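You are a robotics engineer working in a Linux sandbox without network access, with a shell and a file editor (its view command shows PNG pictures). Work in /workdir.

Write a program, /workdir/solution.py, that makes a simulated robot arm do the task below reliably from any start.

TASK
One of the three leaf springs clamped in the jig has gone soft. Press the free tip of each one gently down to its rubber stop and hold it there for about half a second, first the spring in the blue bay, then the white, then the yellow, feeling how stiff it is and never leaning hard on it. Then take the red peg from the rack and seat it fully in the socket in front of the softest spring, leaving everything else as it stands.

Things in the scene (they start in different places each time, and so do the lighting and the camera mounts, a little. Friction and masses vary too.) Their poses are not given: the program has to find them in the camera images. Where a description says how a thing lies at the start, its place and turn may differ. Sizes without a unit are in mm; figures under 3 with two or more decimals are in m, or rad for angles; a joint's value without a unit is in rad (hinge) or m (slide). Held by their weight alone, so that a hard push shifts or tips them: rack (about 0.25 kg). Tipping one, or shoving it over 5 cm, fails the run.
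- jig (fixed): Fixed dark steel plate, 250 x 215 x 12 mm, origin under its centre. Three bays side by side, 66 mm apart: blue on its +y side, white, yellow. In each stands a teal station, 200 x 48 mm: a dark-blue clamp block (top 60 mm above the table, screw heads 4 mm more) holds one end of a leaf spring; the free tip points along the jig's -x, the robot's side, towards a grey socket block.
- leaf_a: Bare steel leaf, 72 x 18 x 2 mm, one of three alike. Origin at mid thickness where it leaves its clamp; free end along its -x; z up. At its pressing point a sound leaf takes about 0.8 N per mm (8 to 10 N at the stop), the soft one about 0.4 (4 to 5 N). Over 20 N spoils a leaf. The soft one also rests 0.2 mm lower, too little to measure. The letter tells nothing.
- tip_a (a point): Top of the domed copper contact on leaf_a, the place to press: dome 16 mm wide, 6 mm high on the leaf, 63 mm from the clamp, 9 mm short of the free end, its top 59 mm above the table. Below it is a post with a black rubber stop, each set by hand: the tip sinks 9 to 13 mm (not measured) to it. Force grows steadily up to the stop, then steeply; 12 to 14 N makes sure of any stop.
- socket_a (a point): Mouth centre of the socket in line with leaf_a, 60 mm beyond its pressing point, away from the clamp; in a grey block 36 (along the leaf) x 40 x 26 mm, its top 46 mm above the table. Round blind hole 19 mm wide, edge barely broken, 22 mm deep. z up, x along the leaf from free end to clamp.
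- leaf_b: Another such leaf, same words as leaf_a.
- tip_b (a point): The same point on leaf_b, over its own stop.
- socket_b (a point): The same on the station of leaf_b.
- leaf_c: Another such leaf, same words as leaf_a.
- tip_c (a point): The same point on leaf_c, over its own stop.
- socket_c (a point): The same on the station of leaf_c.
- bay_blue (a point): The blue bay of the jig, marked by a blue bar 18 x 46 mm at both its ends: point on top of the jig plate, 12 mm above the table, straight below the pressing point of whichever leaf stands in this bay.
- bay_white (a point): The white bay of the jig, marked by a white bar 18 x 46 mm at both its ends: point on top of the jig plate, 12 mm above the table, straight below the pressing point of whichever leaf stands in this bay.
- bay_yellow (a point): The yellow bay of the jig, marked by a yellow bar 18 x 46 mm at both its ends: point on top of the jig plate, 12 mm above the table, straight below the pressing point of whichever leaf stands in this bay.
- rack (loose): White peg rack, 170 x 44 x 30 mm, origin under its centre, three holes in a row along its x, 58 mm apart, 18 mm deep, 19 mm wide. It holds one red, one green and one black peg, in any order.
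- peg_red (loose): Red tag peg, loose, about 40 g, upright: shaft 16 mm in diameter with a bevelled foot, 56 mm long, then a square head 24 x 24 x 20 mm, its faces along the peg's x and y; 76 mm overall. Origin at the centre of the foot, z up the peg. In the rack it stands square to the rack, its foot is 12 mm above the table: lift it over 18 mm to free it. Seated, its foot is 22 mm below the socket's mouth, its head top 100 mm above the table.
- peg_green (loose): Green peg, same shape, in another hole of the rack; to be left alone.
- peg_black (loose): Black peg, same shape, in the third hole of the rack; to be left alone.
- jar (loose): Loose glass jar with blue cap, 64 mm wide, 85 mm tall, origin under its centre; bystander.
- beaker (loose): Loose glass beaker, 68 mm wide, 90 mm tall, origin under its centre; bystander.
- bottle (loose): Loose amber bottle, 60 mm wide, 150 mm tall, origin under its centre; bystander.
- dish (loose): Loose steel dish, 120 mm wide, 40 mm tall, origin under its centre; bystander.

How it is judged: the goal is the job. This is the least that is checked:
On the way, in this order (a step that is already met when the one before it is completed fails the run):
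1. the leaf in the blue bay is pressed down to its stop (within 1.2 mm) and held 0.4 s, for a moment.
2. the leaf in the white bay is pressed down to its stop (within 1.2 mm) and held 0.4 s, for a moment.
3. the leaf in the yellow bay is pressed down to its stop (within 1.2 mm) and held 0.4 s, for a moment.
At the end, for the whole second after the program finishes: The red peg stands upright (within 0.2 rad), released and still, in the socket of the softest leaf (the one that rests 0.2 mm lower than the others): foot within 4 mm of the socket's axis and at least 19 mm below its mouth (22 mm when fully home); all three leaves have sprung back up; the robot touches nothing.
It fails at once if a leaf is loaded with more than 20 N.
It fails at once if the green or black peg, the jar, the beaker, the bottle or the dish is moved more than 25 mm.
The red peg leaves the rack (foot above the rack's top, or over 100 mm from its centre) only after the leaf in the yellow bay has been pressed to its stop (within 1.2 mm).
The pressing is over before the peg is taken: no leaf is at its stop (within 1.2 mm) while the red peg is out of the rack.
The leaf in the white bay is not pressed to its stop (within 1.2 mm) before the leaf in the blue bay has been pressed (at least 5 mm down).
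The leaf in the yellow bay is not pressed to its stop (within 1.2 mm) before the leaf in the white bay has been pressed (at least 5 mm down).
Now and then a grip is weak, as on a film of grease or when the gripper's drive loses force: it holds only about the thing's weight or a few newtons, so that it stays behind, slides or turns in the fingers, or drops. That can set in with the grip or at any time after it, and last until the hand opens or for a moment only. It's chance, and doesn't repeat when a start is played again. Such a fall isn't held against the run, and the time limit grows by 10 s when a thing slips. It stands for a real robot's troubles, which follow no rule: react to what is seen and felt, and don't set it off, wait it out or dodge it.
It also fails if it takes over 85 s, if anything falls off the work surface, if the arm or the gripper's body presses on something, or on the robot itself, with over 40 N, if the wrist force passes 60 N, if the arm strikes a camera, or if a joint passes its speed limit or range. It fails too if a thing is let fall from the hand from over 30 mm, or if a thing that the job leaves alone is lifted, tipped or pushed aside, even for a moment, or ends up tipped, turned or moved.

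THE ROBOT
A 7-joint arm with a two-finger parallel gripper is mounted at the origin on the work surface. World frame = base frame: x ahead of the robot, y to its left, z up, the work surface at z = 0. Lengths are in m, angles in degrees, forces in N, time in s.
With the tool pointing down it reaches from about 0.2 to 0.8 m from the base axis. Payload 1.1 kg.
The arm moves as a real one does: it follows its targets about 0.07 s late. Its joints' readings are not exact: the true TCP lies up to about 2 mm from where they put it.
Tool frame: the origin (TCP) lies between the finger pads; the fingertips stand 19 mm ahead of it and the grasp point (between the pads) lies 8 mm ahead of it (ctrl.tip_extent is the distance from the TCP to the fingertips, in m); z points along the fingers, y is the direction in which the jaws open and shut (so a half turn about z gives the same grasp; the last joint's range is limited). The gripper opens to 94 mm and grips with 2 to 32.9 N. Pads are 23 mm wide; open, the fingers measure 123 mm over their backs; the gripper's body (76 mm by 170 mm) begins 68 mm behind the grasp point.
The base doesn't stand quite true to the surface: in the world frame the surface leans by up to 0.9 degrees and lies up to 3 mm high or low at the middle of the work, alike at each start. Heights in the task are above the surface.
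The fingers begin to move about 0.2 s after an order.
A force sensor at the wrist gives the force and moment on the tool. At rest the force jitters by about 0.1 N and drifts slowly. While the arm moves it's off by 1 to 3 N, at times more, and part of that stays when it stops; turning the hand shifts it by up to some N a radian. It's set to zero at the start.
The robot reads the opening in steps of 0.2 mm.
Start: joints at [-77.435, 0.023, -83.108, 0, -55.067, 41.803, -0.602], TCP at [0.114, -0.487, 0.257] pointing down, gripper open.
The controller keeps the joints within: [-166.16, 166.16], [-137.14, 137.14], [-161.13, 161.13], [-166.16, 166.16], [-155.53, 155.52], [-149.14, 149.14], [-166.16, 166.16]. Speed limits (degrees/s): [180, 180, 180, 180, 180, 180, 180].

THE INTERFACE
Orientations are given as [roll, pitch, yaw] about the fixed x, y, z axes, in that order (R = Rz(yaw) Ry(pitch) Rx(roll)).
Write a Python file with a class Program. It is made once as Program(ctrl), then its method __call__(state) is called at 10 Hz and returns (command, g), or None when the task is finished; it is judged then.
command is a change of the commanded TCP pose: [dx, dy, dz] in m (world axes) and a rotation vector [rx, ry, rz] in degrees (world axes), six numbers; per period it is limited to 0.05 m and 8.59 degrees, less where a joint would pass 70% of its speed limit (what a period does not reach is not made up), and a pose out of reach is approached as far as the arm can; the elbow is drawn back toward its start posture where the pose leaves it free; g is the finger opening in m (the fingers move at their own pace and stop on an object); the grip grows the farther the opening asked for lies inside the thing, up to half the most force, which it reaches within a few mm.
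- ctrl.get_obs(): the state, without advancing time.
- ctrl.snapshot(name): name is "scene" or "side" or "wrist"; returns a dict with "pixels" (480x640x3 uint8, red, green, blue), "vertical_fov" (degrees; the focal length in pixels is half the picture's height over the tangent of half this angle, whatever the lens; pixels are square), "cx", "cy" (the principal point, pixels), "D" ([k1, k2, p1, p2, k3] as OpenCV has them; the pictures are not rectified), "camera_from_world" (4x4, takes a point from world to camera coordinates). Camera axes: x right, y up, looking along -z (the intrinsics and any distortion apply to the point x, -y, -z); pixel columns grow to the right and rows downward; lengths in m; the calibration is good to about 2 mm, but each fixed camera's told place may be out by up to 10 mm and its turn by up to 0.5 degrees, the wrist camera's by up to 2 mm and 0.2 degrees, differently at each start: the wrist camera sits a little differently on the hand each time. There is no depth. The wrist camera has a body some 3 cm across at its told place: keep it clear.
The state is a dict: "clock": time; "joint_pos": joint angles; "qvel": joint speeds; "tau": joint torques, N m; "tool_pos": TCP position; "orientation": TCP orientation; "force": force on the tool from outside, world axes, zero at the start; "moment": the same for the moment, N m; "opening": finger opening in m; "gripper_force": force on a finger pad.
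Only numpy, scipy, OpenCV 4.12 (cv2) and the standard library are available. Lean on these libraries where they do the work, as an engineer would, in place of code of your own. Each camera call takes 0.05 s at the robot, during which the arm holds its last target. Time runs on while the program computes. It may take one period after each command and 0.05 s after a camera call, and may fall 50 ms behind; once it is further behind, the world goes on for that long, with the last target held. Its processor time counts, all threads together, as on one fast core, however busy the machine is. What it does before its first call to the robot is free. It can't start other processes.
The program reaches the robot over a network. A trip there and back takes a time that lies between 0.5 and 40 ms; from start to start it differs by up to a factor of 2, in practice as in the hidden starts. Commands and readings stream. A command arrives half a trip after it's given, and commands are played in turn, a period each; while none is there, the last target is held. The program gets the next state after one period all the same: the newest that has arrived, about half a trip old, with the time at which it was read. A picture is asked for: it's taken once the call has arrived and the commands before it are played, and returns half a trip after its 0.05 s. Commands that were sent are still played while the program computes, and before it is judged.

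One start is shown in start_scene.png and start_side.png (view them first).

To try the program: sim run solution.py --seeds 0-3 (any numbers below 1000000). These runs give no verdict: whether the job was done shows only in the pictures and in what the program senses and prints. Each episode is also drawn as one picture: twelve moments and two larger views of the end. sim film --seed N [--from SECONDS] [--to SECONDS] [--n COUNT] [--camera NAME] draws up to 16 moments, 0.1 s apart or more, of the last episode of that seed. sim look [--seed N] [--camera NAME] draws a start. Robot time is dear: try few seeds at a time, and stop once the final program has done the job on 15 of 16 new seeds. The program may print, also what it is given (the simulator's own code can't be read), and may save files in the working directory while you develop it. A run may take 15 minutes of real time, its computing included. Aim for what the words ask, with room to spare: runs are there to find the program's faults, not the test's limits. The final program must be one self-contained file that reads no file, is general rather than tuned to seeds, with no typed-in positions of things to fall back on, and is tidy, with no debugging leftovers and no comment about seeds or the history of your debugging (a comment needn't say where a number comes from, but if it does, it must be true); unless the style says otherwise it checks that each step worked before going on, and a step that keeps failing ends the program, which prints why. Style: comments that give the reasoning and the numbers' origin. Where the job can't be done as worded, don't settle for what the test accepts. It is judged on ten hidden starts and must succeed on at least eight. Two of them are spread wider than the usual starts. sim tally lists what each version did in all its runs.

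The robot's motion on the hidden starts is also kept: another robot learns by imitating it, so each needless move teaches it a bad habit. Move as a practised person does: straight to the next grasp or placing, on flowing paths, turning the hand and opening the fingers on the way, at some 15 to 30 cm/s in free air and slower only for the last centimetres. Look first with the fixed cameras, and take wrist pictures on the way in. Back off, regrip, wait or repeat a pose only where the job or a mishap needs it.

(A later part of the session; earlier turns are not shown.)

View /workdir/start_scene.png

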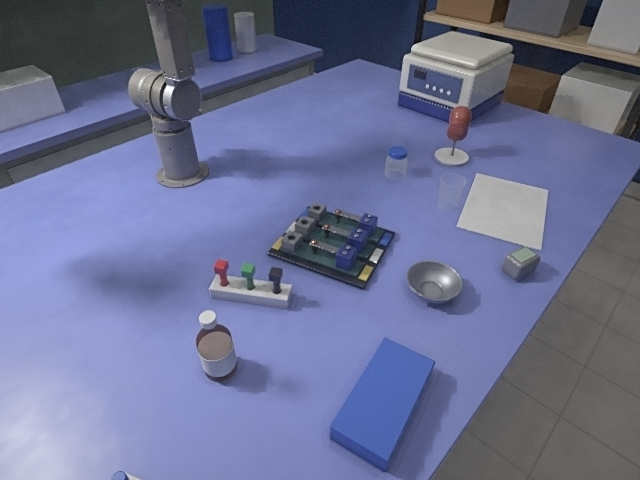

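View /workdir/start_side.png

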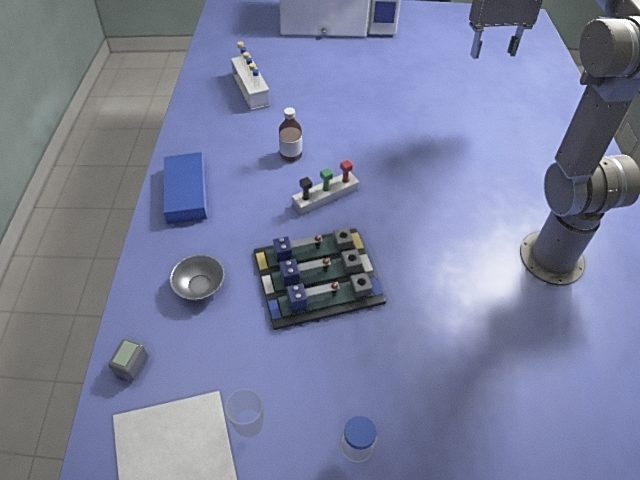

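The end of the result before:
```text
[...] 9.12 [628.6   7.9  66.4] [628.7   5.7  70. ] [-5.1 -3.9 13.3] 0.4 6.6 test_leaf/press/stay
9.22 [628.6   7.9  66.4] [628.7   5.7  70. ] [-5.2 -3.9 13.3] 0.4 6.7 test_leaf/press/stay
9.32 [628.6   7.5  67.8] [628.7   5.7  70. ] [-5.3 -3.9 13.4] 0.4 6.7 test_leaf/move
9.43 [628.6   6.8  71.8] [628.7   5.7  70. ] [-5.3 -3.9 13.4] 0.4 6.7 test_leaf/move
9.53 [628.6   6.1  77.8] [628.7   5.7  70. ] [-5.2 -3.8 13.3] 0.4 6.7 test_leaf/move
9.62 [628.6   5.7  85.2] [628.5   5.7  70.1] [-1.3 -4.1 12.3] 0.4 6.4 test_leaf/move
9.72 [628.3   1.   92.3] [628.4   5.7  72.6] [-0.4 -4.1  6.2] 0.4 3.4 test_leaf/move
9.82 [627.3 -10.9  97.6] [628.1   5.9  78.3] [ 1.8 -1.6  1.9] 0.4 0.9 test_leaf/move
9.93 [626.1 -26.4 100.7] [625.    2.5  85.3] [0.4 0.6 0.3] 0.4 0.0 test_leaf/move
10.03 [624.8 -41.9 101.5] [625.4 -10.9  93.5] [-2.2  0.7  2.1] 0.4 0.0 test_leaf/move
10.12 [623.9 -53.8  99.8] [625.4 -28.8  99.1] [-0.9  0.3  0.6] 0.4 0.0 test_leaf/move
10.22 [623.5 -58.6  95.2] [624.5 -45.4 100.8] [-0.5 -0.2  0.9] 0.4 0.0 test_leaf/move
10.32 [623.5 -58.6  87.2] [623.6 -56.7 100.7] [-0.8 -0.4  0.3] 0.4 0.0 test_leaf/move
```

```bash
cd /workdir; awk 'length>100{print FILENAME": "FNR}' solution.py; wc -l solution.py; python3 -m pyflakes solution.py; cat part_motion.py
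```

```text
958 solution.py


# ---------------------------------------------------------------------------- the job

FREE_SPEED = 0.32  # peak; a whole move averages some 0.22 m/s
ACCELERATION = 0.9
TURN_SPEED = np.radians(80)
STILL = np.zeros(3)

PRESS_FORCE = 13.0  # the task: 12 to 14 N makes sure of any stop, 20 N spoils a leaf
STOP_STIFFNESS = 2500.0  # N per m commanded: rubber and arm together measure about 2000

JAWS_SHUT = 0.0
JAWS_OPEN = 0.048  # 12 mm to spare on each side of the head
JAWS_NARROW = 0.038  # for a fallen peg, which may lie close to something
JAWS_GRIP = HEAD_WIDTH - 0.012  # well past the few mm that give the full grip

GOOD_MATCH = 0.6  # right fits of the peg's silhouette score about 0.9


def pointing_down(yaw):
    """The hand upright, its camera on the side that `yaw` points to. For a yaw near 0 that is
    away from the base, with the last joint in the middle of its range."""
    return Rotation.from_euler("xyz", [np.pi, 0, yaw + np.pi])


def lean(peg):
    return np.arccos(np.clip(peg.turn.apply(UP)[2], -1, 1))


def foot_of(peg):
    return peg.point(-HEAD_CENTRE * UP)


def pitch_in(grip):
    """The angle about the jaws' axis from the fingers' direction to the held peg's foot."""
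    x, _, z = grip.turn.apply(-UP)
    return np.arctan2(x, z)


class Program:
    """Each step is a generator that yields one (command, opening) per period."""

    def __init__(self, ctrl):
        self.ctrl = ctrl
        self.steps = self.job()
        self.state = None
        self.target = None  # the commanded pose of the hand
        self.velocity = STILL  # of the commanded pose
        self.jaws = JAWS_SHUT  # the shut fingertips are the pressing tool
        self.holding = False
        self.hand_from_camera = None
        self.first_views = None
        self.domes = self.jig_yaw = self.rack_yaw = None

    def __call__(self, state):
        self.state = state
        try:
            return next(self.steps, None)
        except Failure as reason:
            print(f"Stopped: {reason}")
            return None

    def job(self):
        self.target = self.hand()
        wrist = View(self.ctrl.snapshot("wrist"))
        self.hand_from_camera = Pose(wrist.t, Rotation.from_matrix(wrist.R)) * self.hand()
        self.first_views = self.fixed_views()
        self.domes, self.jig_yaw = find_jig(self.first_views)
        head, self.rack_yaw = find_peg_in_rack(self.first_views)

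        yield from self.approach_jig()
        stiffness = []
        for bay in range(len(BAYS)):
            stiffness.append((yield from self.test_leaf(bay)))
        soft = int(np.argmin(stiffness))
        # The soft leaf should read half of what the others do.
        if stiffness[soft] > 0.8 * np.median(stiffness):
            raise Failure("no leaf is clearly softer than the others")
        print(f"The softest leaf is in the {BAYS[soft]} bay")

        peg = yield from self.approach_rack(head)
        for _ in range(6):
            try:
                if peg is None:
                    peg = yield from self.find_loose_peg()
                if not self.is_seated(peg, soft):
                    yield from self.deliver(peg, soft)
                print(f"The red peg is seated in the {BAYS[soft]} bay")
                return
            except Mishap as reason:
                print(f"Mishap: {reason}")
                peg = None
        raise Failure("the red peg could not be seated in six tries")

    def deliver(self, peg, bay):
        if lean(peg) < np.radians(35):
            grip = yield from self.take_standing(peg)
        else:
            grip = yield from self.take_lying(peg)
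        yield from self.seat(grip, bay)

    # ------------------------------------------------------------------------ senses

    def hand(self):
        turn = Rotation.from_euler("xyz", self.state["orientation"], degrees=True)
        return Pose(self.state["tool_pos"], turn)

    def lift_force(self):
        return self.state["force"][2]

    def fixed_views(self):
        return [View(self.ctrl.snapshot(name)) for name in ("side", "scene")]

    def wrist_view(self):
        return WristView(self.ctrl.snapshot("wrist"), self.hand_from_camera, self.state["opening"])

    def measure_grip(self, view, grip, sunk=0.0):
        """The held peg's pose in the hand. Its weight or a push can slide it lengthwise, and swing
        it about the jaws' axis unless it is in a hole. After an awkward pick it can also sit askew
        between the pads; that is allowed only when needed, since reflections can mimic it."""
        grip = Pose((grip.place[0], head_across_jaws(view, grip), grip.place[2]), grip.turn)
        slanted = abs(pitch_in(grip)) > 0.3
        for askew in (0.002, 0.06):
            doubt = (0.0003, 0.0001, 0.005, askew, 0.005 if sunk else 0.1, askew)
            peg, match = fit_peg([view], view.hand * grip, doubt, sunk, held=True)
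            if sunk or (match > 0.85 and not slanted):
                break
        return view.hand.inv() * peg if match > 0.3 else grip  # reflections eat into the shaft

    # ------------------------------------------------------------------------ motion

    def step(self, place, turn=None):
        """Command a pose for one period, minding that a held peg is still between the jaws."""
        if self.holding and self.state["opening"] < HEAD_WIDTH - 0.004:
            self.holding, self.jaws = False, JAWS_OPEN
            raise Mishap("the peg slipped out of the fingers")
        pose = Pose(place, self.target.turn if turn is None else turn)
        shift = pose.place - self.target.place
        twist = (pose.turn * self.target.turn.inv()).as_rotvec(degrees=True)
        self.target, self.velocity = pose, shift / PERIOD
        yield np.r_[shift, twist], self.jaws

    def stay(self, periods=1):
        for _ in range(periods):
            yield from self.step(self.target.place)

    def move(self, place, turn=None, passing=STILL, speed=FREE_SPEED):
        """Flow from the present velocity to `place` and arrive with the velocity `passing`,
        on the quickest cubic that keeps to the limits."""
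        start = self.target
        turn = start.turn if turn is None else turn
        # The base's swing is taken out first, so the wrist turns the way that suits its range.
        swing = wrap(bearing(place) - bearing(start.place))
        twist = (turn_z(-swing) * turn * start.turn.inv()).as_rotvec()
        speed = 1.02 * max(speed, np.linalg.norm(self.velocity), np.linalg.norm(passing))
        # An eased turn peaks at 1.5 times its mean rate.
        least = max(np.linalg.norm(place - start.place) / speed,
                    1.5 * np.linalg.norm(twist + swing * UP) / TURN_SPEED)
        for count in range(int(least / PERIOD) + 1, 200):
            path = CubicHermiteSpline([0, count * PERIOD], [start.place, place],
                                      [self.velocity, passing])
            places = path(np.arange(count + 1) * PERIOD)
            rates = np.vstack([self.velocity, np.diff(places, axis=0) / PERIOD, passing])
            changes = np.linalg.norm(np.diff(rates, axis=0), axis=1) / PERIOD
            if np.linalg.norm(rates, axis=1).max() <= speed and changes.max() <= ACCELERATION:
                break
        forces = []
        for i in range(1, count + 1):
            forces.append(self.lift_force())
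            if forces[-1] - np.median(forces[-7:-1] or forces) > 8:  # motion causes up to 4 N
                yield from self.step(self.state["tool_pos"] + 0.003 * UP)
                self.velocity = STILL
                raise Mishap("the hand came down on something")
            eased = (3 - 2 * i / count) * (i / count) ** 2
            turned = turn_z(eased * swing) * Rotation.from_rotvec(eased * twist)
            yield from self.step(places[i], turned * start.turn)
        self.velocity = passing

    def creep(self, shift, miss):
        """Move by `shift` while steering out the measured level `miss`. On an upright path the
        base joint sticks, up to 2 mm beside its target, and needs a firm push; the joints that
        set the reach are moving, and would overshoot with the same gain."""
        arm = turn_z(bearing(self.target.place))
        steer = arm.apply(arm.inv().apply(miss) * (0.15, 0.3, 0))
        yield from self.step(self.target.place + shift + np.clip(steer, -0.001, 0.001))

    def short_of(self, place):
        """The unit vector from `place` back along the base's swing towards the hand. Stopping a
        little short lets the base joint finish without reversing, which it does only in a jump."""
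        side = np.sign(wrap(bearing(self.target.place) - bearing(place)))
        return turn_z(bearing(place)).apply([0, side, 0])

    def carry(self, place, turn, clear):
        """Rise until the TCP is at the height `clear`, cross over, and come down to `place`."""
        way = turn_z(bearing(place - self.target.place)).apply([1, 0, 0])
        if clear - self.target.place[2] > 0.015:
            top = self.target.place * LEVEL + clear * UP + 0.015 * way
            yield from self.move(top, passing=0.13 * way + 0.05 * UP)
        yield from self.move(place, turn, -0.07 * UP)

    def open_jaws(self):
        self.holding, self.jaws = False, JAWS_OPEN
        for _ in range(10):
            if self.state["opening"] > HEAD_WIDTH + 0.004:
                return
            yield from self.stay()
        raise Failure("the fingers do not open")

    # ------------------------------------------------------------------------ the leaves

    def approach_jig(self):
        """Measure the domes while passing over the yellow and white bays towards the blue one.
        From 25 mm short of the domes and 100 mm above, the gripper hides none of them."""
        jig = turn_z(self.jig_yaw)
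        yield from self.move(self.domes[1] + jig.apply([-0.025, -0.020, 0.100]),
                             pointing_down(self.jig_yaw), jig.apply([0.05, 0.16, -0.05]))
        for _ in range(3):
            measured = measure_domes(self.wrist_view(), self.domes)
            if measured:
                self.domes, self.jig_yaw = measured
                return
            higher = self.target.place[2] + 0.025
            yield from self.move(np.append((self.domes[1] + jig.apply([-0.03, 0, 0]))[:2], higher))
        raise Failure("the wrist camera does not show the three copper contacts")

    def test_leaf(self, bay):
        """Press one leaf, let it up again, and return its stiffness in N/m."""
        touch = self.domes[bay] + self.ctrl.tip_extent * UP
        start = touch + 0.0015 * self.short_of(touch)
        for _ in range(2):
            # The last 6 mm go slowly: they allow for the height error and give the force's zero.
            yield from self.move(start + 0.014 * UP, pointing_down(self.jig_yaw), -0.06 * UP)
            yield from self.move(start + 0.006 * UP, passing=-0.015 * UP)
            stiffness = yield from self.press(touch)
            yield from self.move(touch + 0.004 * UP, passing=0.08 * UP, speed=0.08)
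            if stiffness:
                print(f"{BAYS[bay]} bay: {stiffness / 1000:.2f} N/mm")
                return stiffness
        raise Failure(f"the leaf in the {BAYS[bay]} bay was not felt going down to its stop")

    def press(self, touch):
        """Go down to PRESS_FORCE and hold. Returns the stiffness, or None if what was felt is
        not a leaf on its stop."""
        heights, forces, force, zero = [], [], 0.0, 0.0
        # 22 mm is the deepest stop, the arm's give and the height error, with some to spare.
        while force < PRESS_FORCE - 1.5 and self.target.place[2] > touch[2] - 0.022:
            # Up to two steps are not felt yet, so each takes only 0.4 of the way that would be
            # left if the stop began here. The last ones add the missing 1.5 N.
            drop = np.clip(0.4 * (PRESS_FORCE - force) / STOP_STIFFNESS, 0.0005, 0.0014)
            free = force < 1 and len(forces) > 1
            yield from self.creep(-drop * UP, touch - self.state["tool_pos"] if free else STILL)
            heights.append(self.state["tool_pos"][2] - touch[2])
            forces.append(self.lift_force())
            zero = np.median(forces[:5])
            force = forces[-1] - zero
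        yield from self.stay(3)  # with the arm's lag, half a second at full force

        bottom = self.state["tool_pos"][2] - touch[2]
        if self.lift_force() - zero < PRESS_FORCE - 2 or bottom > -0.005:
            return None
        above_stop = np.array(heights) > bottom + 0.002  # the rubber gives up to 2 mm
        heights, forces = np.array(heights)[above_stop], np.array(forces)[above_stop]

        def residuals(x):
            # Flat, then linear from the contact on. The force is good to about 0.4 N while
            # creeping, and the contact is expected within 1.5 mm of where the dome was seen.
            offset, stiffness, contact = x
            model = offset + stiffness * np.maximum(contact - heights, 0)
            return np.r_[(model - forces) / 0.4, contact / 0.0015]

        return least_squares(residuals, (zero, 600, 0), x_scale=(1, 100, 0.001),
                             loss="soft_l1").x[1]

    # ------------------------------------------------------------------------ taking the peg

    def approach_rack(self, head):
        """Come in over the rack from its side and measure the peg from two places on the way.
        The hand keeps to the base's side of the peg, so that its body does not hide it."""
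        self.jaws = JAWS_OPEN
        # The domes have shown how high the table seems to the wrist camera.
        head = head + (self.domes[:, 2].mean() - DOME_TOP) * UP
        rack = turn_z(self.rack_yaw)
        side = np.sign(rack.inv().apply(self.target.place - head)[1])
        views = []
        for offset, passing in (([-0.055, 0.065 * side, 0.100], [0.02, -0.18 * side, 0]),
                                ([-0.040, 0.012 * side, 0.082], [0.07, -0.07 * side, -0.08])):
            yield from self.move(head + rack.apply(offset), pointing_down(self.rack_yaw),
                                 rack.apply(passing))
            views.append(self.wrist_view())
        peg, match = fit_peg(views, Pose(head, rack), (0.02, 0.02, 0.002, 0.005, 0.005, 0.15),
                             RACK_DEPTH)
        return peg if match > GOOD_MATCH else None

    def take_standing(self, peg):
        """Grip from above, by the two faces that keep the fingers clear of the rack's row."""
        yaw = bearing(peg.turn.apply([1, 0, 0]))
        spin = self.rack_yaw + wrap(yaw - self.rack_yaw, np.pi / 2) - yaw
        # The arm ends a descent about 1 mm high, so it aims that much deeper. The gripper's body
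        # is then 146 mm above the table; beside the bottle a shallower grip lifts it clear.
        ahead = GRASP_POINT + (0.006 if bottle_near(self.first_views, peg.place) else -0.001)
        turn = peg.turn * pointing_down(spin)
        return (yield from self.take(peg, turn, (0, 0, ahead), peg.turn.apply(UP)))

    def take(self, peg, turn, head_in_hand, out):
        """Grip the head, draw the peg out along `out`, and return its pose in the hand."""
        grasp, back = peg.place - turn.apply(head_in_hand), turn.apply(-UP)
        yield from self.move(grasp + 0.028 * back, turn, -0.08 * back)
        yield from self.move(grasp, speed=0.08)
        yield from self.close_jaws()

        # The pads square the head to themselves; only its pitch about their axis is left.
        hand = self.hand()
        grip = hand.inv() * peg
        grip.turn = Rotation.from_euler("y", np.pi + pitch_in(grip))
        # Start gently: the joints break free one by one, and a lurch would drag the rack.
        for rise in (0.001, 0.002, 0.003, 0.004, 0.005, 0.007):
            miss = hand.place - self.state["tool_pos"]
            yield from self.creep(rise * out, miss - (miss @ out) * out)
        # Checked now, a peg that is staying behind can still be let back into its hole.
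        lifted = self.measure_grip(self.wrist_view(), grip, 0.004)  # about what is still in
        if lifted.place[2] - grip.place[2] > 0.008:
            raise Mishap("the peg stays behind")
        if self.state["gripper_force"] < 3:
            yield from self.set_down(0.016)
            raise Mishap("the grip has lost its force")
        yield from self.step(self.target.place + 0.010 * out)
        return grip

    def close_jaws(self):
        """Close on the head; a grip well short of the usual 16 N is opened and made again."""
        for _ in range(2):
            self.jaws = JAWS_GRIP
            for _ in range(9):
                yield from self.stay()
                on_head = abs(self.state["opening"] - HEAD_WIDTH) < 0.003
                if on_head and self.state["gripper_force"] > 7:
                    self.holding = True
                    return
            yield from self.open_jaws()
        raise Mishap("the fingers got no firm grip on the head")

    # ------------------------------------------------------------------------ seating the peg

    def mouth(self, bay):
        return self.domes[bay] + turn_z(self.jig_yaw).apply(MOUTH_FROM_DOME)

    def is_seated(self, peg, bay):
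        """The play in the socket lets the head lean 9 mm aside; on the rim it is 22 mm higher."""
        off = peg.place - self.mouth(bay) - (HEAD_CENTRE - SOCKET_DEPTH) * UP
        return lean(peg) < 0.25 and np.linalg.norm(off[:2]) < 0.012 and abs(off[2]) < 0.010

    def aim(self, grip, foot):
        """The hand's place and turn that hold the peg upright with its foot at `foot`. A pitch
        under 0.05 is left alone: the socket takes up to 0.13."""
        pitch = pitch_in(grip) if abs(pitch_in(grip)) > 0.05 else 0.0
        turn = pointing_down(self.jig_yaw) * Rotation.from_euler("y", -pitch)
        return foot - turn.apply(foot_of(grip)), turn

    def refresh_dome(self, view, bay):
        """Shift the bay's dome, and with it its socket, onto the ray on which it is seen now."""
        pixel = dome_pixel(view, self.domes[bay], 0.008)
        if pixel:
            middle = self.domes[bay] - DOME_OUTLINE_DROP * UP
            ray = view.on_level(np.array([pixel]), middle[2])[0] - view.eye
            self.domes[bay] += view.eye + ray * ((middle - view.eye) @ ray) / (ray @ ray) - middle

    def seat(self, taken, bay):
        """Carry the peg to the bay's socket, put it in, let go and check that it stands there."""
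        grip = taken
        # The foot travels 10 mm above the other pegs' heads, the tallest things on the way.
        clear = 0.098 - self.target.turn.apply(foot_of(grip))[2]
        short = 0.0025 * self.short_of(self.mouth(bay))
        yield from self.carry(*self.aim(grip, self.mouth(bay) + short + 0.028 * UP), clear)
        # Should the foot land on the rim, try round about in steps below the 3 mm of play.
        for offset in ((0, 0), (-1, 0), (1, 0), (0, 1), (0, -1), (-2, 0), (2, 0)):
            aside = turn_z(self.jig_yaw).apply([*offset, 0]) * 0.002
            over = self.mouth(bay) + aside + short + 0.014 * UP
            yield from self.move(*self.aim(grip, over), -0.03 * UP)
            view, expected = self.wrist_view(), foot_of(grip)
            grip = self.measure_grip(view, taken)
            self.refresh_dome(view, bay)
            if np.linalg.norm(foot_of(grip) - expected) > 0.003:  # it has moved in the fingers
                yield from self.move(*self.aim(grip, over), -0.02 * UP)
            depth = yield from self.lower_into(grip, self.mouth(bay) + aside)
            # The hand's depth proves nothing if the peg has slid in the fingers, so look.
            view = self.wrist_view()
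            grip = self.measure_grip(view, grip, min(depth, SOCKET_DEPTH) * (depth > 0.004))
            peg = view.hand * grip
            if foot_of(peg)[2] < self.mouth(bay)[2] - 0.6 * SOCKET_DEPTH:
                break
            print("The peg met the socket's rim")
        else:
            raise Failure("the peg does not go into the socket")

        yield from self.open_jaws()
        yield from self.move(self.target.point(-0.055 * UP))
        peg, match = fit_peg([self.wrist_view()], peg, (0.003, 0.003, 0.004, 0.05, 0.05, 0.1),
                             SOCKET_DEPTH)
        if match < GOOD_MATCH or not self.is_seated(peg, bay):
            raise Mishap("the peg is not seen standing in the socket")

    def lower_into(self, grip, mouth):
        """Steer the foot down through `mouth` until it meets something; returns its depth.
        The descent never pauses, because the joints would stick and then lurch by 2 mm."""
        unloaded, depth = [], -np.inf
        while True:
            miss = mouth - foot_of(self.hand() * grip)
            depth, stalled = miss[2], miss[2] - depth < 0.0003
            if depth < -0.004 or not unloaded:
                unloaded.append(self.lift_force())
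            load = self.lift_force() - np.median(unloaded[-5:])
            # Above the bottom it takes more to give up: the bevel may yet guide the foot in.
            enough = 3 if depth > SOCKET_DEPTH - 0.005 else 7
            if (load > enough and stalled) or load > 20 or depth > SOCKET_DEPTH + 0.005:
                break
            # Slow where a contact can come, at the mouth and at the bottom (mm, mm per period).
            drop = np.interp(depth * 1000, (-15, -6, 2, 5, 10, 17), (3, 1.6, 1.6, 3, 3, 1)) / 1000
            if -0.008 < depth < 0 and np.linalg.norm(miss[:2]) > 0.0008:
                drop /= 2
            if load > 3:
                drop = 0.0006 if load < enough else 0.0
            yield from self.creep(-drop * UP, miss if depth < 0.002 else STILL)
        yield from self.step(self.target.place + 0.001 * UP)  # ease off
        return depth

    # ------------------------------------------------------------------------ after a mishap

    def find_loose_peg(self):
        """Let go, rise, and find the peg: where red has newly appeared, or else under the hand."""
        self.holding, self.jaws = False, JAWS_OPEN
        braking = 0.7 * self.velocity * np.linalg.norm(self.velocity) / ACCELERATION
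        yield from self.move(self.target.place + braking)
        yield from self.open_jaws()
        below = self.target.place * LEVEL + 0.05 * UP
        yield from self.move(self.target.place * LEVEL + max(self.target.place[2], 0.18) * UP)
        for spot in (find_new_red_spot(self.first_views, self.fixed_views()), below):
            if spot is not None and 0.27 < np.linalg.norm(spot[:2]) < 0.78:
                peg = yield from self.survey(spot)
                if peg:
                    return peg
        raise Mishap("the red peg is not seen within reach")

    def survey(self, spot):
        """The pose of a peg near `spot` from two wrist views 70 mm apart, or None. At this height
        the fingertips clear the 150 mm bottle; the camera sits 70 mm outward of the TCP."""
        yaw, views = bearing(spot), []
        for aside in (-0.060, 0.010):
            yield from self.move(spot * LEVEL + turn_z(yaw).apply([-0.060, aside, 0.19]),
                                 pointing_down(yaw))
            views.append(self.wrist_view())
            patch = largest_red_patch(views[-1])
            if patch:
                spot = views[-1].on_level(patch[1], spot[2])[0]
        peg, match = fit_loose_peg(views)
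        return peg if match > GOOD_MATCH else None

    def set_down(self, most):
        """Lower the held peg until it rests on something, or by `most`, and let go."""
        forces, lowest = [self.lift_force()], self.target.place[2] - most
        while forces[-1] - np.median(forces[-8:]) < 3 and self.target.place[2] > lowest:
            yield from self.step(self.target.place - 0.002 * UP)
            forces.append(self.lift_force())
        yield from self.step(self.target.place + 0.002 * UP)
        yield from self.open_jaws()

    def take_lying(self, peg):
        """Grip a fallen peg with the fingers slanting 45 degrees towards its foot, so that
        slanting as far the other way stands it up. The hand needs open table behind the head
        for this, and the wrist wants the foot to point away from the base."""
        if lean(peg) > np.radians(150):
            raise Failure("the peg stands on its head, where it cannot be gripped")
        room = free_room(self.first_views)

        def roomy(place, to_foot):
            # The gripper's body is 85 mm to each side and comes lowest 75 mm behind the head.
            return room(place) > 0.05 and room(place - turn_z(to_foot).apply([0.075, 0, 0])) > 0.09

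        def handy(peg):
            to_foot = bearing(peg.turn.apply(-UP))
            return (abs(wrap(to_foot - bearing(peg.place))) < 0.8 and roomy(peg.place, to_foot)
                    and np.linalg.norm(peg.place[:2]) > 0.44)  # keeps the wrist off the base

        if not handy(peg):
            places = [turn_z(angle).apply([reach, 0, 0]) for reach in (0.48, 0.53, 0.58)
                      for angle in np.radians(range(-80, 81, 3))]
            places = [place for place in places if room(place) > 0.09 and all(
                roomy(turn_z(a).apply(place), bearing(place) - 12 * a) for a in (-0.04, 0, 0.04))]
            if not places:
                raise Failure("there is no open place to turn the fallen peg over")
            place = min(places, key=lambda place: np.linalg.norm(place - peg.place))
            yield from self.lay_out(peg, place)
            peg = yield from self.survey(place + 0.01 * UP)
            if peg is None or not handy(peg):
                raise Mishap("the peg does not lie as it was put down")

        self.jaws = JAWS_OPEN
        turn = pointing_down(bearing(peg.turn.apply(-UP))) * Rotation.from_euler("y", -np.pi / 4)
        yield from self.move(peg.place + turn.apply(-0.05 * UP) + 0.04 * UP, turn, -0.1 * UP)
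        # Held this near the fingertips, the head keeps their lower corners 3 mm off the table.
        return (yield from self.take(peg, turn, (0.003, 0, 0.0155), UP))

    def lay_out(self, peg, place):
        """Pick a fallen peg up from straight above and lay it at `place`, its foot outward."""
        wrist, laid = wrap(bearing(peg.turn.apply(-UP)) - bearing(peg.place)), 0.0
        if abs(wrist) > np.radians(150):  # the last joint ends at 166: grip the other way round
            wrist = wrap(wrist + np.pi)
            laid = np.copysign(np.radians(152), wrist)
        self.jaws = JAWS_NARROW
        turn = pointing_down(bearing(peg.place) + wrist)
        yield from self.move(peg.place * LEVEL + 0.14 * UP, turn, -0.1 * UP)
        grip = yield from self.take(peg, turn, (0, 0, GRASP_POINT + 0.003), UP)
        lowest = max(grip.place[2], foot_of(grip)[2]) + HEAD_WIDTH / 2
        turn = pointing_down(bearing(place) + laid)
        yield from self.carry(place + (lowest + 0.10) * UP, turn, lowest + 0.11)
        yield from self.move(place + (lowest + 0.012) * UP, passing=-0.02 * UP)
        yield from self.set_down(0.025)
        yield from self.move(self.target.place + 0.08 * UP, passing=0.15 * UP)
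```

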